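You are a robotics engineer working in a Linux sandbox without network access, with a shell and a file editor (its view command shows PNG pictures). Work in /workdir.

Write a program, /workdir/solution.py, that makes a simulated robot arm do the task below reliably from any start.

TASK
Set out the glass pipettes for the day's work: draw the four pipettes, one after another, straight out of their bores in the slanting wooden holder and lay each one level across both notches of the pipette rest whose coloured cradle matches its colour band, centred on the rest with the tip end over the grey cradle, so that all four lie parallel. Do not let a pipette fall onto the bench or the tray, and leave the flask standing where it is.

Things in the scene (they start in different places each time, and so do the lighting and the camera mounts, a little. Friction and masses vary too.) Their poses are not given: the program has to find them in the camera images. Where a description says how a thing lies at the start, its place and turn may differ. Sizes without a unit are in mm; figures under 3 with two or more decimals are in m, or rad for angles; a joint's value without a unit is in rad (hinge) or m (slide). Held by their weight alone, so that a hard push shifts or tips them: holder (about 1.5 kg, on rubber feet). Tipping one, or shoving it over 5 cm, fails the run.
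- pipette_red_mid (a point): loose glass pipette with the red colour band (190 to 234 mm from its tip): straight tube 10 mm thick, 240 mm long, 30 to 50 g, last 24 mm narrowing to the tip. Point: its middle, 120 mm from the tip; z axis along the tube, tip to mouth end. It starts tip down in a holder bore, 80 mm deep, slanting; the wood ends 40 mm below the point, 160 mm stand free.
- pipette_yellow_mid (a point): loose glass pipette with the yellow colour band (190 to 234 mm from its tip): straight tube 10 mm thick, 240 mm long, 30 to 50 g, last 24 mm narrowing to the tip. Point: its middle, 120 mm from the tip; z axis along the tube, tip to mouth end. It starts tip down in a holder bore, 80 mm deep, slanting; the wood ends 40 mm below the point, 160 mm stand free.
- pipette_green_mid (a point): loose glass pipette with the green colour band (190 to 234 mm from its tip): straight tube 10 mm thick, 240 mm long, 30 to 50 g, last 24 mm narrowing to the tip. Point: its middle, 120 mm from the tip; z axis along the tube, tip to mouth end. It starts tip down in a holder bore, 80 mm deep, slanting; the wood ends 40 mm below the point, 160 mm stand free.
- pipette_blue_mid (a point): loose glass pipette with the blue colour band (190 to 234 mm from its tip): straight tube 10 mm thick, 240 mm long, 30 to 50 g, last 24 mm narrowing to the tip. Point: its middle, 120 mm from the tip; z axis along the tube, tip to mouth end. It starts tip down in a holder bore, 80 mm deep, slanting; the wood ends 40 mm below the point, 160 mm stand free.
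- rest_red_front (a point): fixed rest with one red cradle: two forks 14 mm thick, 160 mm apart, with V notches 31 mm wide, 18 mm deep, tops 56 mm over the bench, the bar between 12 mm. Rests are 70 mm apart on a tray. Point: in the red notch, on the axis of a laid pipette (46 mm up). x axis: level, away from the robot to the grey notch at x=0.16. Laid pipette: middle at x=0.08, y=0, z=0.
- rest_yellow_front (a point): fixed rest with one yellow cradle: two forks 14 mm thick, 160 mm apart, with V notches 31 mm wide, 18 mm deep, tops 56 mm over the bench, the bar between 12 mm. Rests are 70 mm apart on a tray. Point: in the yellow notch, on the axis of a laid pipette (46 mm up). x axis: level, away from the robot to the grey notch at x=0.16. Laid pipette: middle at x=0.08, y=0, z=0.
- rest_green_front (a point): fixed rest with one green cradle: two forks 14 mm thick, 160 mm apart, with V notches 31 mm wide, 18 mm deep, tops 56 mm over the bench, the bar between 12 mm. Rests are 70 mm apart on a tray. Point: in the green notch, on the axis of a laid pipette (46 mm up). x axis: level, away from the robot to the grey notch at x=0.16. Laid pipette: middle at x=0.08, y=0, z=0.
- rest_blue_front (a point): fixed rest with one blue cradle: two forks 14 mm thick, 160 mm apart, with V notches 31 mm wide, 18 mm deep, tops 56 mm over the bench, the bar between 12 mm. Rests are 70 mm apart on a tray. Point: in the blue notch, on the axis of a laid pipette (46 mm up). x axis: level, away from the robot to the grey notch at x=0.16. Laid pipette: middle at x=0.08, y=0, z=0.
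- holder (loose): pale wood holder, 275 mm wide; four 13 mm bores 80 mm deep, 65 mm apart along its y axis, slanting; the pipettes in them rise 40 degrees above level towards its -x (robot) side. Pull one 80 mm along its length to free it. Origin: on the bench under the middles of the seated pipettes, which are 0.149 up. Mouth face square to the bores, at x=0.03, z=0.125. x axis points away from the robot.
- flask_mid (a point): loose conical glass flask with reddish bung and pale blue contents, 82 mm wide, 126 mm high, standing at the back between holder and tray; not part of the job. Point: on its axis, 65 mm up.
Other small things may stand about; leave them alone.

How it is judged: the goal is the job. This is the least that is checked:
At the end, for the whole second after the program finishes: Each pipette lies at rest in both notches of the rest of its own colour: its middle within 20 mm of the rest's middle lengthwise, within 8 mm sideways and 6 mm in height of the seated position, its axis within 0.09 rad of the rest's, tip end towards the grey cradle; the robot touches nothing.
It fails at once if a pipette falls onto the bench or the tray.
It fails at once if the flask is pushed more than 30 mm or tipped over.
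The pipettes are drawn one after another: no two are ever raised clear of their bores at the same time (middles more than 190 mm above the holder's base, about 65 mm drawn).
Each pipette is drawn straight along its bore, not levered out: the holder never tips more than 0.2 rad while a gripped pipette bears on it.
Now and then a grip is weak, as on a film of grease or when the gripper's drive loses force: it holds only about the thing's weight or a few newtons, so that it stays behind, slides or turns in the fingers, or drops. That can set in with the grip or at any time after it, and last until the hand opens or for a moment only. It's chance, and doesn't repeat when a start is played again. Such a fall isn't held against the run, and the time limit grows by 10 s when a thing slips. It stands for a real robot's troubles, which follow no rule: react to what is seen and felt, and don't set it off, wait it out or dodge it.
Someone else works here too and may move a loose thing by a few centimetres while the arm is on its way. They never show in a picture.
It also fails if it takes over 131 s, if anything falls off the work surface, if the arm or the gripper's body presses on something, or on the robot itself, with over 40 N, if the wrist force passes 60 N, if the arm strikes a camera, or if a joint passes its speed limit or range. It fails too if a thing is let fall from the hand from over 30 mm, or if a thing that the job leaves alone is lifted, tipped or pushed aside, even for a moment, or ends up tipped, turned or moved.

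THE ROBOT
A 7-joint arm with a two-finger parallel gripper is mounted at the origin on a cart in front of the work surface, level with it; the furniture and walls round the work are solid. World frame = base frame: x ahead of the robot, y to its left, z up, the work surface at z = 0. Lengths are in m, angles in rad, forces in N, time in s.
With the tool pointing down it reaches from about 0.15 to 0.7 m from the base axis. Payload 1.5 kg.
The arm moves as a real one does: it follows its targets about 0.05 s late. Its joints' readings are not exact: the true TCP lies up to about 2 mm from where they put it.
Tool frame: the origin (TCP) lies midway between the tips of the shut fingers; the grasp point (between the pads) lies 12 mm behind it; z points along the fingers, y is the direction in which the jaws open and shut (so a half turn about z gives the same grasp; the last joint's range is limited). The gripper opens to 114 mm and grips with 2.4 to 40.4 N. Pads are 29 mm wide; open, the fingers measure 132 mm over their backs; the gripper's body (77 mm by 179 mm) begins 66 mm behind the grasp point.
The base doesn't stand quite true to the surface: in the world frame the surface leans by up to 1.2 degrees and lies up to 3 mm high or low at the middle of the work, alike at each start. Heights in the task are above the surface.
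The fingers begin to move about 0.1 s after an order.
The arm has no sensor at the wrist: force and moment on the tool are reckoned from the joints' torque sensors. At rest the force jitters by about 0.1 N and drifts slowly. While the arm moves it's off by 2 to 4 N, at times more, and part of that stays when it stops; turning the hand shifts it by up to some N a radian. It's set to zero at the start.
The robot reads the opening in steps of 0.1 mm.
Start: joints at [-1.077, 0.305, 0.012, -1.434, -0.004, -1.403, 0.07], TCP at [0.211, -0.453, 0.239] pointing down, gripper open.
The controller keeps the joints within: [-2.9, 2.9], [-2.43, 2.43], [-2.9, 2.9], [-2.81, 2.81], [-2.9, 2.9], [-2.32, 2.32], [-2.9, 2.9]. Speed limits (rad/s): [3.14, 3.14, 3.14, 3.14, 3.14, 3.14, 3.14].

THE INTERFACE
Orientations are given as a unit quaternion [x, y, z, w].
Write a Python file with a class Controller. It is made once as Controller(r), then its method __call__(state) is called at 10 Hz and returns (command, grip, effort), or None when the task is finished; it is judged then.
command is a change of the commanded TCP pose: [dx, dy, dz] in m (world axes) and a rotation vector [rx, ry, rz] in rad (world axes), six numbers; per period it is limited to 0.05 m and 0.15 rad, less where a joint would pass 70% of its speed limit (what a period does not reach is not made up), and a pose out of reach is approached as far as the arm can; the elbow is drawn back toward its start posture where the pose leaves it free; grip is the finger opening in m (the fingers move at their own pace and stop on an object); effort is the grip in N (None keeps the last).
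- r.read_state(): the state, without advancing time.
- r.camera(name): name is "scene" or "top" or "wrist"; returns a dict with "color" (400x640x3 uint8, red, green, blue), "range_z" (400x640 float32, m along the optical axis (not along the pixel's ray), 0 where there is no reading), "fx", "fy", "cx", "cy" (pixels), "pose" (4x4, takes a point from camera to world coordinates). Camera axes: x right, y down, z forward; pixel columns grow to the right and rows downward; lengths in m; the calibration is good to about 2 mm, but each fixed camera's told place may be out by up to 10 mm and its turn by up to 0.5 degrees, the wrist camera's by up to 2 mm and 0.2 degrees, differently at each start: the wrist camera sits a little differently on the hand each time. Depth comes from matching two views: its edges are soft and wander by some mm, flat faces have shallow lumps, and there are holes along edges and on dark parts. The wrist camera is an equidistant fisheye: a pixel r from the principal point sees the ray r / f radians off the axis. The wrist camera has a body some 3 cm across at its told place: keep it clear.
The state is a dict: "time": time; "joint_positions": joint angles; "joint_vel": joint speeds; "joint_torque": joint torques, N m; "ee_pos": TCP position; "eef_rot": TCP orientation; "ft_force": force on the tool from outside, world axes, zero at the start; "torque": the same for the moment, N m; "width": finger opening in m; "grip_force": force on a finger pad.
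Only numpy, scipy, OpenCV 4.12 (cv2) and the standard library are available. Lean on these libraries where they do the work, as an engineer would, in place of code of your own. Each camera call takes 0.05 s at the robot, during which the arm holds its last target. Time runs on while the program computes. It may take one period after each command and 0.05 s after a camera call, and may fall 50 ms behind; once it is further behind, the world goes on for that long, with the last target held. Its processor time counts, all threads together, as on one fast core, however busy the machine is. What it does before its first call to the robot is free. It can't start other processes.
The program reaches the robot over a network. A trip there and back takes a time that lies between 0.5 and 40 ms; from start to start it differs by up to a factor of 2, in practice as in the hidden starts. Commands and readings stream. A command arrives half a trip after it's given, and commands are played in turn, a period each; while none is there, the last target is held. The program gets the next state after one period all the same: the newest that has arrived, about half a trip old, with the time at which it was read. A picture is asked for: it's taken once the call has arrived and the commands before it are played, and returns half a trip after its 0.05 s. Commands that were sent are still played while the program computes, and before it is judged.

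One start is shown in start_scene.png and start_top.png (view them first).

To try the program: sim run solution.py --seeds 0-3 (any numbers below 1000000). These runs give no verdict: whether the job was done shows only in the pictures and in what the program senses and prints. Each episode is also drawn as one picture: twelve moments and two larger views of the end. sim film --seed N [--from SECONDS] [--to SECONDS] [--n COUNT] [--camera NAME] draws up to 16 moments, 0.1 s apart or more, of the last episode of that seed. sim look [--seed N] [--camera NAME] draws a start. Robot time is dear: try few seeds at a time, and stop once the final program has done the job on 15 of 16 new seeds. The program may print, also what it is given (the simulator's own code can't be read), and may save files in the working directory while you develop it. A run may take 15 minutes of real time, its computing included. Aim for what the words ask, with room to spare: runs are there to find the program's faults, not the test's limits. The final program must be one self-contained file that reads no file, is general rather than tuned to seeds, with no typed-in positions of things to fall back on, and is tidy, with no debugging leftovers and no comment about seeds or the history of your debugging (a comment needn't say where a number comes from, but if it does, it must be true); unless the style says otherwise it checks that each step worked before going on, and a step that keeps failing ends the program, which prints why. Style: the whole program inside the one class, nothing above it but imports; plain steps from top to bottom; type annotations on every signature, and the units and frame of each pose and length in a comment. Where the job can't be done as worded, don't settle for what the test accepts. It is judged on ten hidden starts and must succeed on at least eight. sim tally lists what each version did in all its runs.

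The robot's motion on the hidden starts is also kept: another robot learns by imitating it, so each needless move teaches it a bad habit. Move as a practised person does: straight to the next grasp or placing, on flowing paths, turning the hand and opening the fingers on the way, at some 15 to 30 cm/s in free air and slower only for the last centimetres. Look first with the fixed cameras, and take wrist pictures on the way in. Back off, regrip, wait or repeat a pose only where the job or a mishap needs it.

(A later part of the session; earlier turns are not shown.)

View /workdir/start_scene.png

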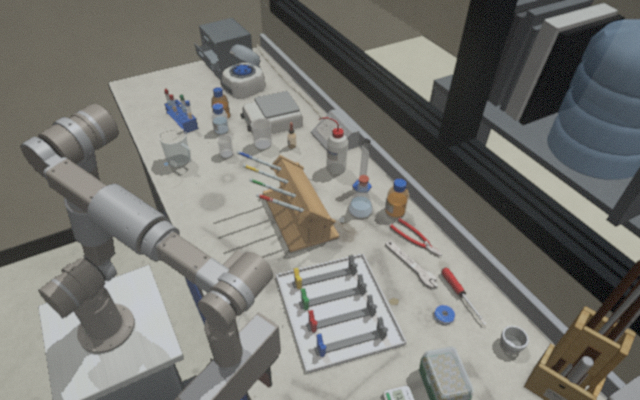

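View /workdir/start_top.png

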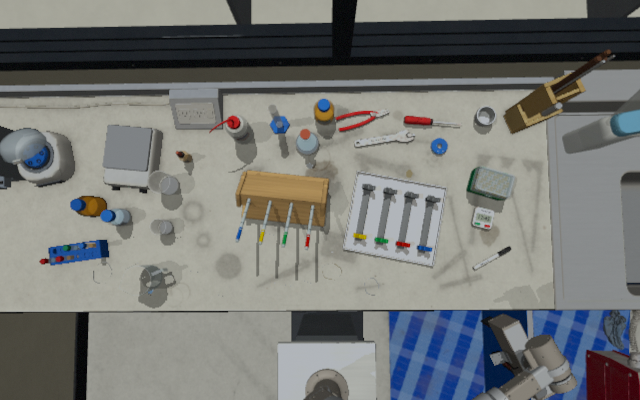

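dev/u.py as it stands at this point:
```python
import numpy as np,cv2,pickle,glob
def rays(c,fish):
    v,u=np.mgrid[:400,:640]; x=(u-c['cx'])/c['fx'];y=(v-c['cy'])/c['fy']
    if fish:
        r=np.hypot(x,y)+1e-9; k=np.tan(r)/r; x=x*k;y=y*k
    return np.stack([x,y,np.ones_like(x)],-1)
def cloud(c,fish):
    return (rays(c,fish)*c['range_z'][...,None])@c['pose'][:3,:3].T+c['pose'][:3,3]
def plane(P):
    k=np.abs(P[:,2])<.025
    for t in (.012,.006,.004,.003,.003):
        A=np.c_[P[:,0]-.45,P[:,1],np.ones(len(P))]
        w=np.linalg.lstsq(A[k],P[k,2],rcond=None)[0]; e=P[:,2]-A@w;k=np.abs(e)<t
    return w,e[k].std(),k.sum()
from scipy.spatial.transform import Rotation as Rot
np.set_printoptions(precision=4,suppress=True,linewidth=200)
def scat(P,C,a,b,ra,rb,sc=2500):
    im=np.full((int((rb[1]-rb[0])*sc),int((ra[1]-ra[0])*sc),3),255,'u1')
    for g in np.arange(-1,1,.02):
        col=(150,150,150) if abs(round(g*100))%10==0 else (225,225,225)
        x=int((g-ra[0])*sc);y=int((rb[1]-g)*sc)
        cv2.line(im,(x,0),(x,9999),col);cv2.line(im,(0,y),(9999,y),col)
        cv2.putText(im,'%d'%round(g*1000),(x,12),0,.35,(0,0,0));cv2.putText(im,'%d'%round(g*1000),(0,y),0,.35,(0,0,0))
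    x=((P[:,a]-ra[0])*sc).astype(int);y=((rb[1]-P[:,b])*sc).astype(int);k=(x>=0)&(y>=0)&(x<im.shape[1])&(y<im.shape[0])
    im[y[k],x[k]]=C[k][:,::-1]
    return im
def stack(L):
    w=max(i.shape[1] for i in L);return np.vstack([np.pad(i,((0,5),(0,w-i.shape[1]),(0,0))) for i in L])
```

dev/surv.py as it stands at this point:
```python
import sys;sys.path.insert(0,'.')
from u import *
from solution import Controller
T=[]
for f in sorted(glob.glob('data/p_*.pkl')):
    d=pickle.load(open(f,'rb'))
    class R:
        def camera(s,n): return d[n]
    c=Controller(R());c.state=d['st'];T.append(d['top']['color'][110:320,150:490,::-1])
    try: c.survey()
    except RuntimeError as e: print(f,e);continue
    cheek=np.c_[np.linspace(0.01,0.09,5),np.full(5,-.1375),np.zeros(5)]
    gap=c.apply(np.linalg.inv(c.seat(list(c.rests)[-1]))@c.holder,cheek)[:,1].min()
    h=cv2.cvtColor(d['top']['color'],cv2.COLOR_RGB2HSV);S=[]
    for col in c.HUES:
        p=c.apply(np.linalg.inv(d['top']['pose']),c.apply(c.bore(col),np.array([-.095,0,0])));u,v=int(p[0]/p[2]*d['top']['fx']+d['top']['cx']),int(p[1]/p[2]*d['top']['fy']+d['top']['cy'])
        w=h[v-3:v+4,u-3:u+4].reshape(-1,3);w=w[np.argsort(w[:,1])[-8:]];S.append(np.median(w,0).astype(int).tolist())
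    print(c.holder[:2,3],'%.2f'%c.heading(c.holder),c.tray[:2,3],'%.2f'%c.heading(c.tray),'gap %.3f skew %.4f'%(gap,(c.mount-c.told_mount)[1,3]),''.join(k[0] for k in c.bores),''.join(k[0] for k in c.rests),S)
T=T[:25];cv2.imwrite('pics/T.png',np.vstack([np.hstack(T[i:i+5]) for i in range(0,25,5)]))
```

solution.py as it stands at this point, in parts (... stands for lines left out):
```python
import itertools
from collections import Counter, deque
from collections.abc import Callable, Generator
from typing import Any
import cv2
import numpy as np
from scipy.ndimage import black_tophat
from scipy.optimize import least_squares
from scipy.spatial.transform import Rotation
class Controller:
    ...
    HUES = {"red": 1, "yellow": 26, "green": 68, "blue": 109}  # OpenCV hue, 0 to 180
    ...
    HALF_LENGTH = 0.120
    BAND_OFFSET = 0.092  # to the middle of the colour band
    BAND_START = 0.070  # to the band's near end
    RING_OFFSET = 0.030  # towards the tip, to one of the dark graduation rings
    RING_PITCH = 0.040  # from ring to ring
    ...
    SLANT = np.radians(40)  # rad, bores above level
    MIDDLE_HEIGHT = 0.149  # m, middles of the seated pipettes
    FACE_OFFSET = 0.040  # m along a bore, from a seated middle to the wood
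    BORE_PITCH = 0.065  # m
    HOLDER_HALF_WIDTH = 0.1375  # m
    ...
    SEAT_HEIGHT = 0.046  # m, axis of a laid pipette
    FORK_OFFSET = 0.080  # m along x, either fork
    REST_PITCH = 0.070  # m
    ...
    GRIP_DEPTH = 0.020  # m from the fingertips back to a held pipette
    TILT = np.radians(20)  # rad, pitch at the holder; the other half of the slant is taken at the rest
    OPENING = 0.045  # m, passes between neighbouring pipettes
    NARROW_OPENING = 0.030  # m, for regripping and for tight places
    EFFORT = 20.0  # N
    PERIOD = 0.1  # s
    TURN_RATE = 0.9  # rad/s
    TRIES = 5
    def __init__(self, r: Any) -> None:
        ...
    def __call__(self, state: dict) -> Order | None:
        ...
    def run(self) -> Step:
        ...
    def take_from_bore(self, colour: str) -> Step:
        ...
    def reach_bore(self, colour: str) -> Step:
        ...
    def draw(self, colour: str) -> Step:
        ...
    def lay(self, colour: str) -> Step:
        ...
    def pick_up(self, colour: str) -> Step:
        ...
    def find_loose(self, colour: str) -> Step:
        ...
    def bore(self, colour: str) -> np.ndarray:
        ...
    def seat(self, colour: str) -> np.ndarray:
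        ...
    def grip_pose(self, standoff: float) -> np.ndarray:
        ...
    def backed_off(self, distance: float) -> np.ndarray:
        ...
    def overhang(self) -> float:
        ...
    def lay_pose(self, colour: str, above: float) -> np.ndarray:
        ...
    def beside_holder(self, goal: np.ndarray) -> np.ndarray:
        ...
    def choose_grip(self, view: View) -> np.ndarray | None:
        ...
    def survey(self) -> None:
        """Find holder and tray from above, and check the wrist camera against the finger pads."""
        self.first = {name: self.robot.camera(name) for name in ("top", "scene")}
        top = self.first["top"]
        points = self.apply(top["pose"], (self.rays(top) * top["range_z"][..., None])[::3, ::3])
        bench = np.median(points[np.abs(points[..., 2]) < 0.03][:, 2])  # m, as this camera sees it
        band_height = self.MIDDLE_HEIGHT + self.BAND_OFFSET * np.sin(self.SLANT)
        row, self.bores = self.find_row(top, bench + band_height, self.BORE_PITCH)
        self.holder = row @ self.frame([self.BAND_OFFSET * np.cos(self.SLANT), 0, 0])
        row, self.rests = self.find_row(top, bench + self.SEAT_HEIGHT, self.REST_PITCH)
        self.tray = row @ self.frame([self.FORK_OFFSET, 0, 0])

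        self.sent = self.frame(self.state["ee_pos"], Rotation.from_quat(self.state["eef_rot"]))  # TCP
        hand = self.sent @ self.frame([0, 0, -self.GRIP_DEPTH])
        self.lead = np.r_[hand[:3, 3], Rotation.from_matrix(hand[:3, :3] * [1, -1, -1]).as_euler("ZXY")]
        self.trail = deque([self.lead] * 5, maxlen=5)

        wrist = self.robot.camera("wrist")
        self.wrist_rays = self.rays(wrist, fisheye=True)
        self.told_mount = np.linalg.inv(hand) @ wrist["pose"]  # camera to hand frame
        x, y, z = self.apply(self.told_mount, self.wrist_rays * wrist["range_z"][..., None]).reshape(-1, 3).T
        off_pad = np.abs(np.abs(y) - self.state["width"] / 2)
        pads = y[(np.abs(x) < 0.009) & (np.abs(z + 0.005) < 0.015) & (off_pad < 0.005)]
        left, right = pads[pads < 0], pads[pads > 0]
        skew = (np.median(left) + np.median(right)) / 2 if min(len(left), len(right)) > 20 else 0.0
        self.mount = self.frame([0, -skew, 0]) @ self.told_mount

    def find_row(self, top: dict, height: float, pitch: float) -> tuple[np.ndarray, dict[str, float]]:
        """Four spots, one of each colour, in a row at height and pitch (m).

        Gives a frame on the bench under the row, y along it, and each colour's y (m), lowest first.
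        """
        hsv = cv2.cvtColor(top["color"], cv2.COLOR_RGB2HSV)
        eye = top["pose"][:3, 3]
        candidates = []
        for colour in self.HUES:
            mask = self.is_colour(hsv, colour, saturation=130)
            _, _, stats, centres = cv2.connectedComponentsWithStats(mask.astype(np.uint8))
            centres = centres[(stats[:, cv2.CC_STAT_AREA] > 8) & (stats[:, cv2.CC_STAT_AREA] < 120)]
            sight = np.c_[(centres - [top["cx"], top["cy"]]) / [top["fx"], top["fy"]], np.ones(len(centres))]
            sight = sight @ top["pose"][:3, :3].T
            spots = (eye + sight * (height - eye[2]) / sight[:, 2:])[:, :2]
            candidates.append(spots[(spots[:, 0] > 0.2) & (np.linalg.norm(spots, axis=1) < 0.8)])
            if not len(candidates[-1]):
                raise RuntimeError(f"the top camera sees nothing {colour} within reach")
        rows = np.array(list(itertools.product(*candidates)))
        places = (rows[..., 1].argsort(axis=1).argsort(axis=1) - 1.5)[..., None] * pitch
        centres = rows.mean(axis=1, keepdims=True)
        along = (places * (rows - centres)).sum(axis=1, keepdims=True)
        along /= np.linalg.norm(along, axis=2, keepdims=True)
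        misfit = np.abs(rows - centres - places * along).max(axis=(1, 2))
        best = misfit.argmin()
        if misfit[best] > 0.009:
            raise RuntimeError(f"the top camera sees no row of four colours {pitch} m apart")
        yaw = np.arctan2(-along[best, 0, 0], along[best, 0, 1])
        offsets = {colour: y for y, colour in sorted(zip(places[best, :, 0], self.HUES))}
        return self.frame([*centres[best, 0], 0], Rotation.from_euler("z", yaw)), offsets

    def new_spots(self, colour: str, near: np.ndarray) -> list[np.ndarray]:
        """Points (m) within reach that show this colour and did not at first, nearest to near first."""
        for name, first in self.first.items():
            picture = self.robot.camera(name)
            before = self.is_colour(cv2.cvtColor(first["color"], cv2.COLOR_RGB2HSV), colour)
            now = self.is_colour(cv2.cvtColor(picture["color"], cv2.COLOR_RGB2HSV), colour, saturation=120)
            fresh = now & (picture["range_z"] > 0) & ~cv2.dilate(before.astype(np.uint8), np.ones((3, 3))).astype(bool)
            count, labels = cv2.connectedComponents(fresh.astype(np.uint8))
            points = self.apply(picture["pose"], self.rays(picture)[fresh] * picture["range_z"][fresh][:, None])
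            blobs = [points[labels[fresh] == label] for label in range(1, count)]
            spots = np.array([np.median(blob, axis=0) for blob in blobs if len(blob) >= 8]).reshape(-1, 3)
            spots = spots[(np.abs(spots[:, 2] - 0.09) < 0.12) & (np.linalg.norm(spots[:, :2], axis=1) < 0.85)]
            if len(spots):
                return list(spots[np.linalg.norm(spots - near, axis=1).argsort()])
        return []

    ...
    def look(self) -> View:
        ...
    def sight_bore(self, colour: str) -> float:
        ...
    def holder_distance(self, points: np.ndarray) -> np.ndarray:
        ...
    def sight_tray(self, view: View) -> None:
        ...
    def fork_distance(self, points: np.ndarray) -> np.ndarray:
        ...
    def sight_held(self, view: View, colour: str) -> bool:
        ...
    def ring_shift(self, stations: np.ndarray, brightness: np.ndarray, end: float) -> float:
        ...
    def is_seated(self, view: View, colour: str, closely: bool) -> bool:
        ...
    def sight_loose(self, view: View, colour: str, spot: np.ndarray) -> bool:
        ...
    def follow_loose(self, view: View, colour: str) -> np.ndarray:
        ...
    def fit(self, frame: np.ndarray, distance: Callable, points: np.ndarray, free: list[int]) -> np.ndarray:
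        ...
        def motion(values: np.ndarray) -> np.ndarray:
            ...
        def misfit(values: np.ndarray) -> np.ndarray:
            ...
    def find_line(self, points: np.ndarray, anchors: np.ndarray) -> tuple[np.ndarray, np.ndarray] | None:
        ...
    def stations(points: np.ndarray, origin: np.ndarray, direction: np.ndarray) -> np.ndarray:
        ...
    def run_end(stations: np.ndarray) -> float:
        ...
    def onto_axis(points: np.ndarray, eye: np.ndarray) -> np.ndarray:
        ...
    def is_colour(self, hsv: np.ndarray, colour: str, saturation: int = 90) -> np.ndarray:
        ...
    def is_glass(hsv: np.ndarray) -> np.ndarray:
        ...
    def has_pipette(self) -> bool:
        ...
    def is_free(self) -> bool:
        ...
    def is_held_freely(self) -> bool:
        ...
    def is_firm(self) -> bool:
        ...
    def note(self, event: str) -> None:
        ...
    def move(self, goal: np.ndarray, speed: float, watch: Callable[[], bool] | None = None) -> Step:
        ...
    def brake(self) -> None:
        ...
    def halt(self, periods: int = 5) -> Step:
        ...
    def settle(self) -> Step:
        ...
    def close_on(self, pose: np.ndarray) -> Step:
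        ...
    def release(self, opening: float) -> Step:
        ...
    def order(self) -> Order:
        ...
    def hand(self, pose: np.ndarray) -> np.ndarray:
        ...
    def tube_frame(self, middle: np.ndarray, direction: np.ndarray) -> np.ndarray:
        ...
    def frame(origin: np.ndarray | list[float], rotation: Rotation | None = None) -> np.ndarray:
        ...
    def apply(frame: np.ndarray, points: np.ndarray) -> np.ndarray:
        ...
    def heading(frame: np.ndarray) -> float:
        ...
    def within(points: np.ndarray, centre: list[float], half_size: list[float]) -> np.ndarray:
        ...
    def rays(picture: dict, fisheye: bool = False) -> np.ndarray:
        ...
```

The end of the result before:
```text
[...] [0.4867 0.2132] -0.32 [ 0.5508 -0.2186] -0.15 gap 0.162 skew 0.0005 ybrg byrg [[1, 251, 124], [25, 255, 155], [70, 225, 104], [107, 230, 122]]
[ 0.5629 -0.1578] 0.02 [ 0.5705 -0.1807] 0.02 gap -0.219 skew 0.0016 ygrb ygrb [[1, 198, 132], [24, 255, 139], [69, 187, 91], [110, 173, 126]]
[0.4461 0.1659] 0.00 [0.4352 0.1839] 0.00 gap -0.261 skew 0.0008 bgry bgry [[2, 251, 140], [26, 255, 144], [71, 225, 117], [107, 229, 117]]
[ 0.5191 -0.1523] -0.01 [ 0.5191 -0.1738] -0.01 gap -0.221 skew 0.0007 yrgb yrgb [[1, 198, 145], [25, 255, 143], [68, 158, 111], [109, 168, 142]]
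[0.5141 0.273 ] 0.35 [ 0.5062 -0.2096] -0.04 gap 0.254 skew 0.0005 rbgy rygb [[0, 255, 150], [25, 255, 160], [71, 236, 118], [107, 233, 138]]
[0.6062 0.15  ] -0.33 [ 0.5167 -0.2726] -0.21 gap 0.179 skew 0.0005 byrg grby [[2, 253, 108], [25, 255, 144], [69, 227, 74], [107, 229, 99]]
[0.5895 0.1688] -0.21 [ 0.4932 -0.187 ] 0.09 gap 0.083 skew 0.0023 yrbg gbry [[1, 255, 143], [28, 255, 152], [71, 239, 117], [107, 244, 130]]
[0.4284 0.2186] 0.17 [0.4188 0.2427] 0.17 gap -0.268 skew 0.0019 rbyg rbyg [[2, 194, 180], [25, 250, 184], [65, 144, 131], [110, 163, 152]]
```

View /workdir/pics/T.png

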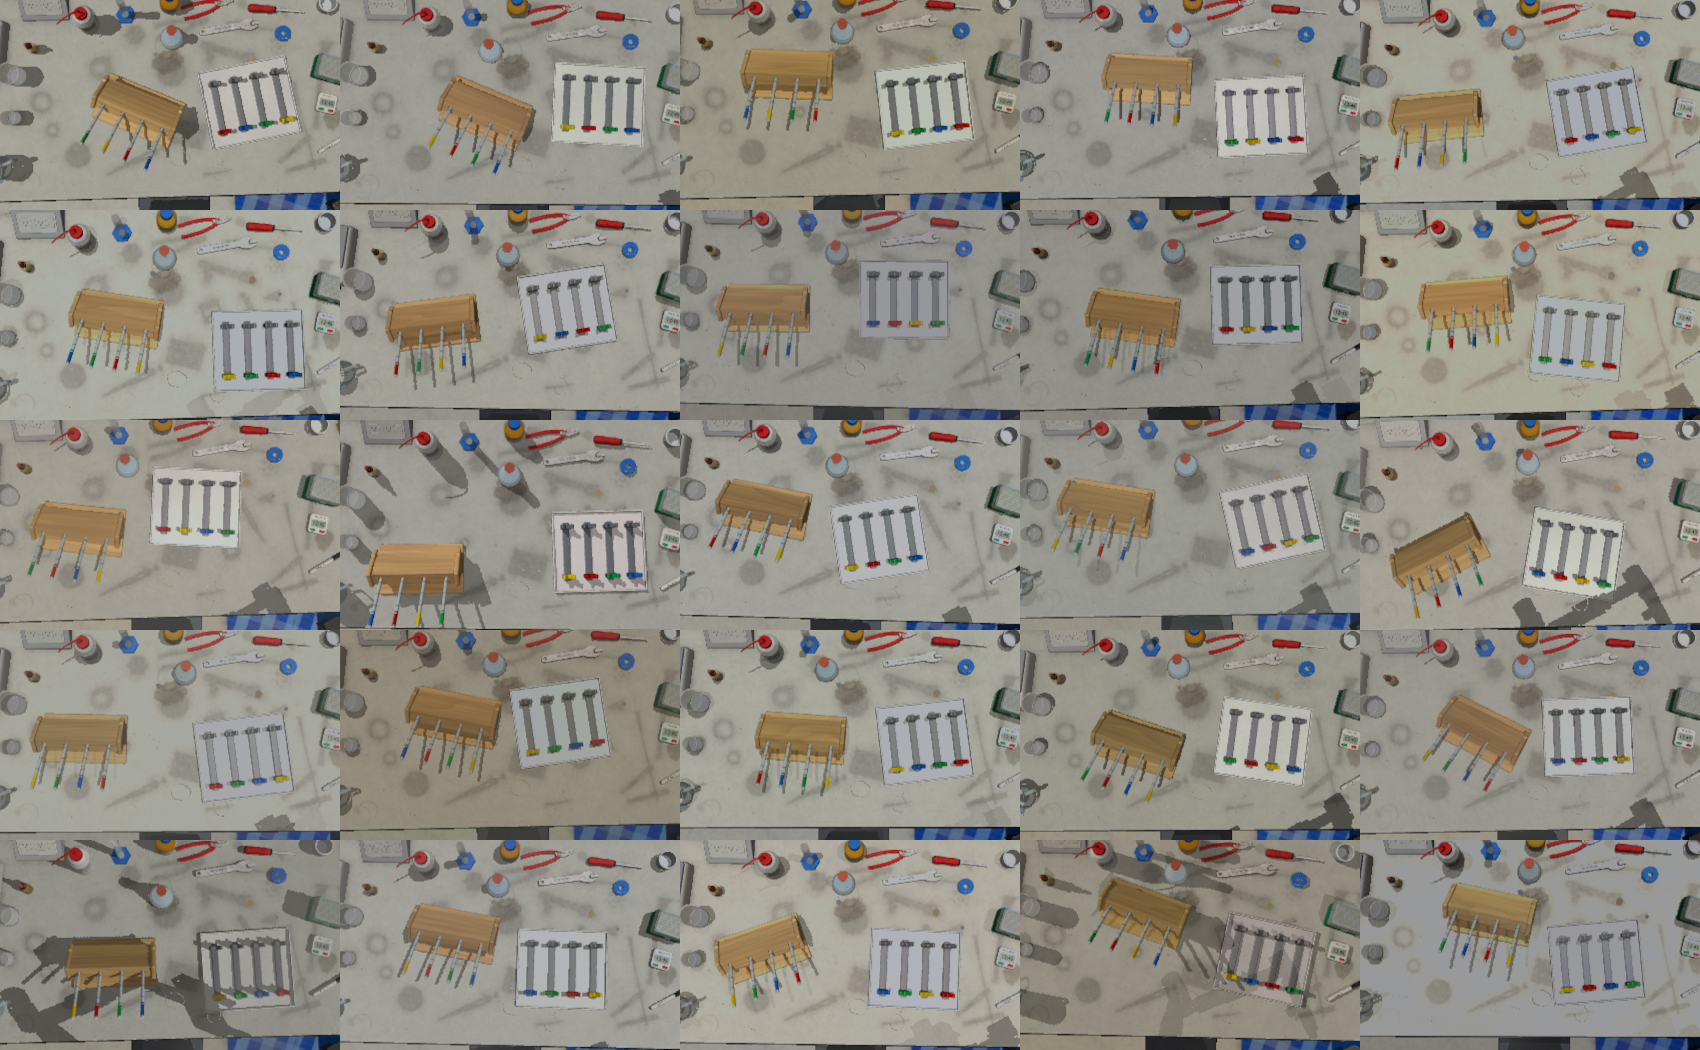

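```bash
cd /workdir; cat > dev/kin.py <<'E'
from u import *
from scipy.optimize import least_squares
L=[]
for f in glob.glob('data/e_*.pkl')+glob.glob('data/r_*.pkl')[:1]: L+=pickle.load(open(f,'rb'))[0]
q=np.array([s['joint_positions'] for s in L]);P=np.array([s['ee_pos'] for s in L]);R=Rot.from_quat([s['eef_rot'] for s in L])
import itertools
best=[]
for sg in itertools.product((1,-1),repeat=5):
    sg=(1,1)+sg;r=Rot.identity(len(q));Rs=[]
    for i in range(7): r=r*Rot.from_euler('zy'[i%2],(sg[i]*q[:,i])[:,None]);Rs.append(r)
    d=r.inv()*R;best.append(((d*d.mean().inv()).magnitude().max(),sg,Rs,d.mean().as_rotvec()))
e,sg,Rs,d=min(best,key=lambda x:x[0]);print(e,sg,d)
A=np.concatenate([np.tile(np.eye(3),(len(q),1,1))[:,:,2:]]+[Rs[i].as_matrix()[:,:,k:k+1] for i,k in((0,0),(2,2),(2,0),(3,2),(3,0),(5,2),(5,0))],2).reshape(-1,8)
w=np.linalg.lstsq(A,P.ravel(),rcond=None)[0];print(w,np.abs(A@w-P.ravel()).max())
E
python3 dev/kin.py; python3 - <<'E'
import sys;sys.path.insert(0,'/workdir/dev')
from u import *
fs=sorted(glob.glob('/workdir/data/p_*.pkl'));L=[]
for i in (10,19,20,21,25,23):
    d=pickle.load(open(fs[i],'rb'));L.append(cv2.resize(d['top']['color'][170:310,170:470,::-1],None,fx=3,fy=3,interpolation=0))
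cv2.imwrite('/workdir/pics/T.png',np.vstack([np.hstack(L[i:i+2]) for i in range(0,6,2)]))
E
```

View /workdir/pics/T.png

```text
6.937511990684408e-16 (1, 1, 1, -1, 1, -1, 1) [-0.     -0.      3.1416]
[ 0.0456  0.0561  0.4125 -0.0138  0.3241 -0.0621  0.2208 -0.0005] 0.032370382332321715
```

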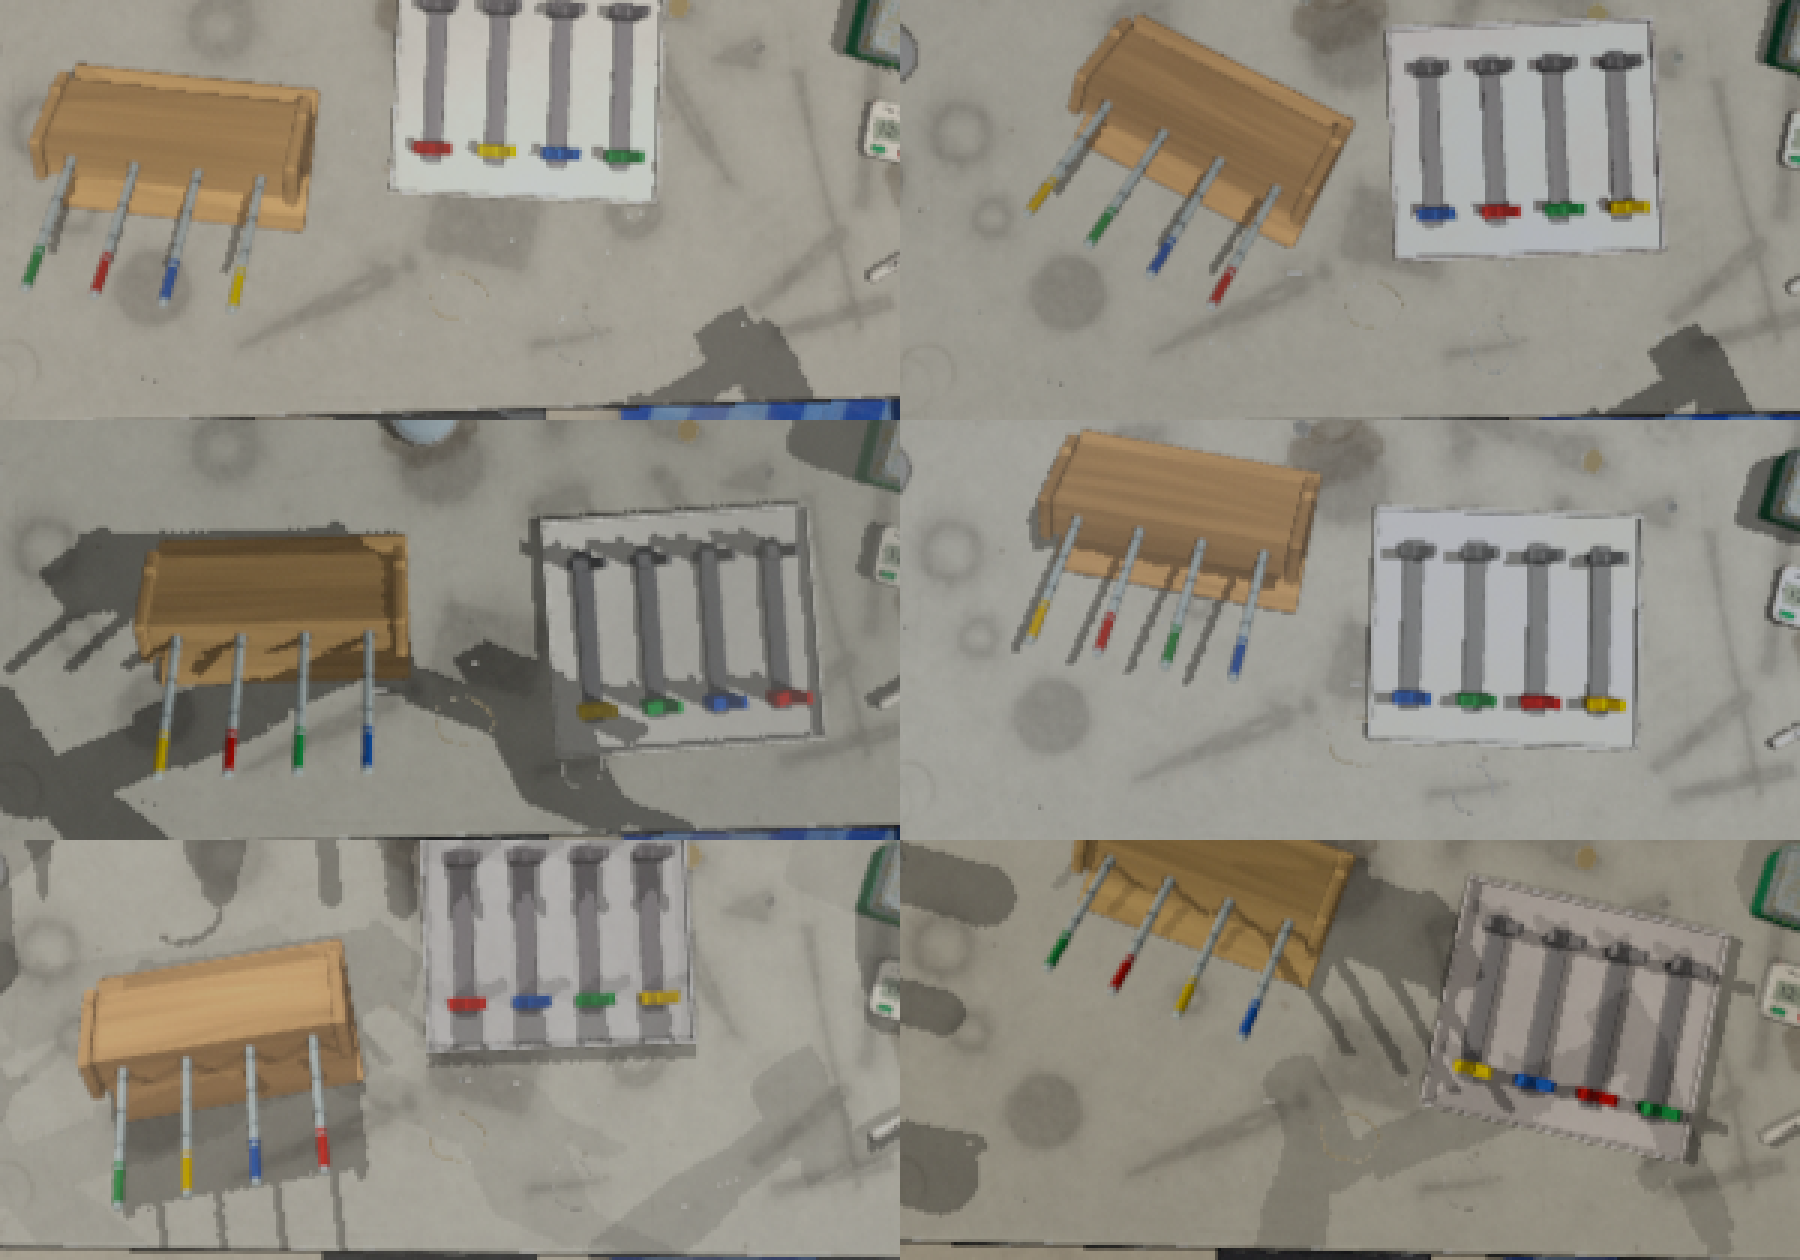

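```bash
cd /workdir; cat >> dev/kin.py <<'E'
A=np.concatenate([np.tile(np.eye(3),(len(q),1,1))[:,:,2:]]+[Rs[i].as_matrix()[:,:,k:k+1] for i in range(7) for k in ((0,1,2) if i==6 else (0,1) if i%2==0 else (0,2))],2);A=A.reshape(-1,A.shape[2])
w=np.linalg.lstsq(A,P.ravel(),rcond=None)[0];print(w,np.abs(A@w-P.ravel()).max())
E
python3 dev/kin.py
python3 - <<'E'
s=open('solution.py').read()
a=s.index("    def find_row(");b=s.index("    def new_spots(")
s=s[:a]+'''    def find_row(self, top: dict, relief: np.ndarray, height: float, pitch: float,
                 landmark: tuple[float, float]) -> tuple[np.ndarray, dict[str, float]]:
        """Four spots, one of each colour, in a row at this height and pitch (m).

        The depth points in relief (m) must show something at landmark: (m beyond the row, m up).
        Gives a frame on the bench under the row, y along it, and each colour's y (m), lowest first.
        """
        rows = np.array(list(itertools.product(*(self.spots(top, colour, height) for colour in self.HUES))))
        rows = rows.reshape(-1, 4, 2)
        places = (rows[..., 1].argsort(axis=1).argsort(axis=1) - 1.5)[..., None] * pitch
        centres = rows.mean(axis=1, keepdims=True)
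        along = (places * (rows - centres)).sum(axis=1, keepdims=True)
        along /= np.linalg.norm(along, axis=2, keepdims=True)
        misfit = np.abs(rows - centres - places * along).max(axis=(1, 2))
        for best in sorted(np.flatnonzero(misfit < 0.009), key=misfit.__getitem__):
            yaw = np.arctan2(-along[best, 0, 0], along[best, 0, 1])
            row = self.frame([*centres[best, 0], 0], Rotation.from_euler("z", yaw))
            local = self.apply(np.linalg.inv(row), relief)
            beyond = local[self.within(local[:, :2], [landmark[0], 0], [0.015, 0.11]), 2]
            if len(beyond) and abs(np.percentile(beyond, 90) - landmark[1]) < 0.025:
                return row, {colour: y for y, colour in sorted(zip(places[best, :, 0], self.HUES))}
        raise RuntimeError(f"the top camera sees no row of four colours {pitch} m apart")

    def spots(self, top: dict, colour: str, height: float) -> list[np.ndarray]:
        """World x and y (m) of the small patches of a colour within reach, taken to be at height (m)."""
        hsv = cv2.cvtColor(top["color"], cv2.COLOR_RGB2HSV)
        eye = top["pose"][:3, 3]
        found = []
        for saturation in (85, 130, 180):  # pale light needs the first, wood behind a patch the last
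            mask = self.is_colour(hsv, colour, saturation).astype(np.uint8)
            _, _, stats, centres = cv2.connectedComponentsWithStats(mask)
            for u, v in centres[(stats[:, cv2.CC_STAT_AREA] > 12) & (stats[:, cv2.CC_STAT_AREA] < 130)]:
                sight = top["pose"][:3, :3] @ [(u - top["cx"]) / top["fx"], (v - top["cy"]) / top["fy"], 1]
                spot = (eye + sight * (height - eye[2]) / sight[2])[:2]
                is_new = all(np.linalg.norm(spot - other) > 0.005 for other in found)
                if is_new and spot[0] > 0.15 and np.linalg.norm(spot) < 0.8:
                    found.append(spot)
        return found

'''+s[b:]
def rep(a,b):
    global s
    assert s.count(a)==1,a
    s=s.replace(a,b)
rep('''        points = self.apply(top["pose"], (self.rays(top) * top["range_z"][..., None])[::3, ::3])
        bench = np.median(points[np.abs(points[..., 2]) < 0.03][:, 2])  # m, as this camera sees it
''','''        points = self.apply(top["pose"], self.rays(top) * top["range_z"][..., None]).reshape(-1, 3)
        points = points[self.within(points, [0.45, 0, 0.1], [0.35, 0.6, 0.13])]
        bench = np.median(points[points[:, 2] < 0.03, 2])  # m, as this camera sees it
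        points[:, 2] -= bench
''')
rep('''self.find_row(top, bench + band_height, self.BORE_PITCH)''','''self.find_row(top, points, bench + band_height, self.BORE_PITCH, roof)''')
rep('''self.find_row(top, bench + self.SEAT_HEIGHT, self.REST_PITCH)''','''self.find_row(top, points, bench + self.SEAT_HEIGHT, self.REST_PITCH, grey_forks)''')
rep('''        row, self.bores =''','''        roof, grey_forks = (0.12, 0.135), (2 * self.FORK_OFFSET, 0.04)  # m beyond each row, m up
        row, self.bores =''')
s=s.replace("relief: np.ndarray, height","points: np.ndarray, height").replace("The depth points in relief (m)","The depth points (m, z from the bench)").replace("np.linalg.inv(row), relief)","np.linalg.inv(row), points)")
open('solution.py','w').write(s)
E
python3 dev/surv.py | cut -c1-90
```

```text
6.937511990684408e-16 (1, 1, 1, -1, 1, -1, 1) [-0.     -0.      3.1416]
[ 0.0456  0.0561  0.4125 -0.0138  0.3241 -0.0621  0.2208 -0.0005] 0.032370382332321715
[ 0.202  -0.      0.0577  0.      0.4384 -0.     -0.0562  0.      0.3718 -0.     -0.0347 -0.      0.1597 -0.     -0.      0.1597] 1.2212453270876722e-15
[0.4995 0.1401] -0.40 [ 0.5686 -0.2515] 0.16 gap 0.128 skew 0.0003 bryg ygbr [[1, 254, 121
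[0.502  0.1239] -0.39 [ 0.5846 -0.2687] -0.05 gap 0.123 skew -0.0000 bgry bgry [[2, 249, 1
[0.5896 0.202 ] -0.05 [ 0.5386 -0.2358] 0.09 gap 0.178 skew 0.0020 rgyb rbgy [[1, 255, 153
[0.5894 0.141 ] -0.06 [ 0.5188 -0.2284] 0.03 gap 0.116 skew 0.0007 ybrg rbyg [[1, 251, 132
[0.4816 0.3003] 0.09 [ 0.5433 -0.2168] 0.14 gap 0.273 skew 0.0001 gybr ygbr [[1, 255, 144]
[0.5187 0.1798] -0.18 [ 0.4582 -0.2837] -0.01 gap 0.208 skew 0.0007 yrgb brgy [[1, 255, 15
[0.4919 0.262 ] 0.13 [ 0.5986 -0.1635] 0.16 gap 0.192 skew -0.0001 bygr grby [[1, 255, 136
[0.5147 0.269 ] 0.01 [ 0.6147 -0.1844] 0.02 gap 0.212 skew 0.0002 brgy gyrb [[2, 191, 136]
[0.4913 0.1696] -0.14 [ 0.5881 -0.2379] 0.01 gap 0.154 skew 0.0013 rbyg gbyr [[0, 255, 134
[0.5635 0.196 ] 0.06 [ 0.4927 -0.1617] -0.13 gap 0.126 skew 0.0013 ybrg rybg [[1, 255, 154
[0.4969 0.2877] -0.13 [ 0.6172 -0.0995] -0.07 gap 0.130 skew 0.0020 ybrg gbyr [[2, 185, 14
[0.3736 0.2974] 0.03 [ 0.4978 -0.2797] 0.04 gap 0.339 skew 0.0002 gyrb bgry [[1, 251, 142]
[0.5559 0.2915] -0.18 [ 0.5266 -0.0947] 0.17 gap 0.111 skew 0.0009 ygbr bgry [[1, 255, 135
[0.5611 0.2942] -0.16 [ 0.5678 -0.2493] 0.19 gap 0.269 skew -0.0002 brgy gyrb [[2, 193, 14
[0.4442 0.2802] 0.46 [ 0.4868 -0.1231] -0.18 gap 0.180 skew 0.0001 gbry gyrb [[1, 252, 144
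[0.4973 0.2989] -0.03 [ 0.4931 -0.2201] 0.11 gap 0.261 skew 0.0025 rbgy ybgr [[2, 179, 152
[0.5481 0.2057] -0.21 [ 0.5811 -0.1495] 0.12 gap 0.092 skew 0.0011 ygrb rbgy [[3, 201, 141
[0.4874 0.1644] -0.08 [ 0.532  -0.2428] 0.11 gap 0.153 skew 0.0012 ygbr rgby [[1, 255, 153
[0.4872 0.2135] -0.31 [ 0.5509 -0.218 ] -0.15 gap 0.162 skew 0.0005 ybrg byrg [[1, 251, 12
[0.5307 0.1909] -0.49 [ 0.5705 -0.1804] 0.01 gap 0.103 skew 0.0016 rbgy ygrb [[2, 179, 131
[0.4481 0.1655] -0.00 [ 0.4745 -0.2707] 0.04 gap 0.191 skew 0.0008 bgry rbgy [[2, 251, 140
[0.5702 0.1924] -0.18 [ 0.519  -0.1729] -0.01 gap 0.110 skew 0.0007 bgry yrgb [[2, 171, 14
[0.516 0.273] 0.34 [ 0.5062 -0.2096] -0.04 gap 0.254 skew 0.0005 rbgy rygb [[0, 255, 149],
[0.6077 0.1514] -0.31 [ 0.5169 -0.272 ] -0.20 gap 0.181 skew 0.0005 byrg grby [[2, 253, 10
[0.5913 0.1692] -0.19 [ 0.493  -0.1868] 0.09 gap 0.084 skew 0.0023 yrbg gbry [[1, 255, 141
[0.4284 0.2213] 0.20 [ 0.6058 -0.1305] 0.06 gap 0.122 skew 0.0019 rbyg ygbr [[2, 194, 181]
```

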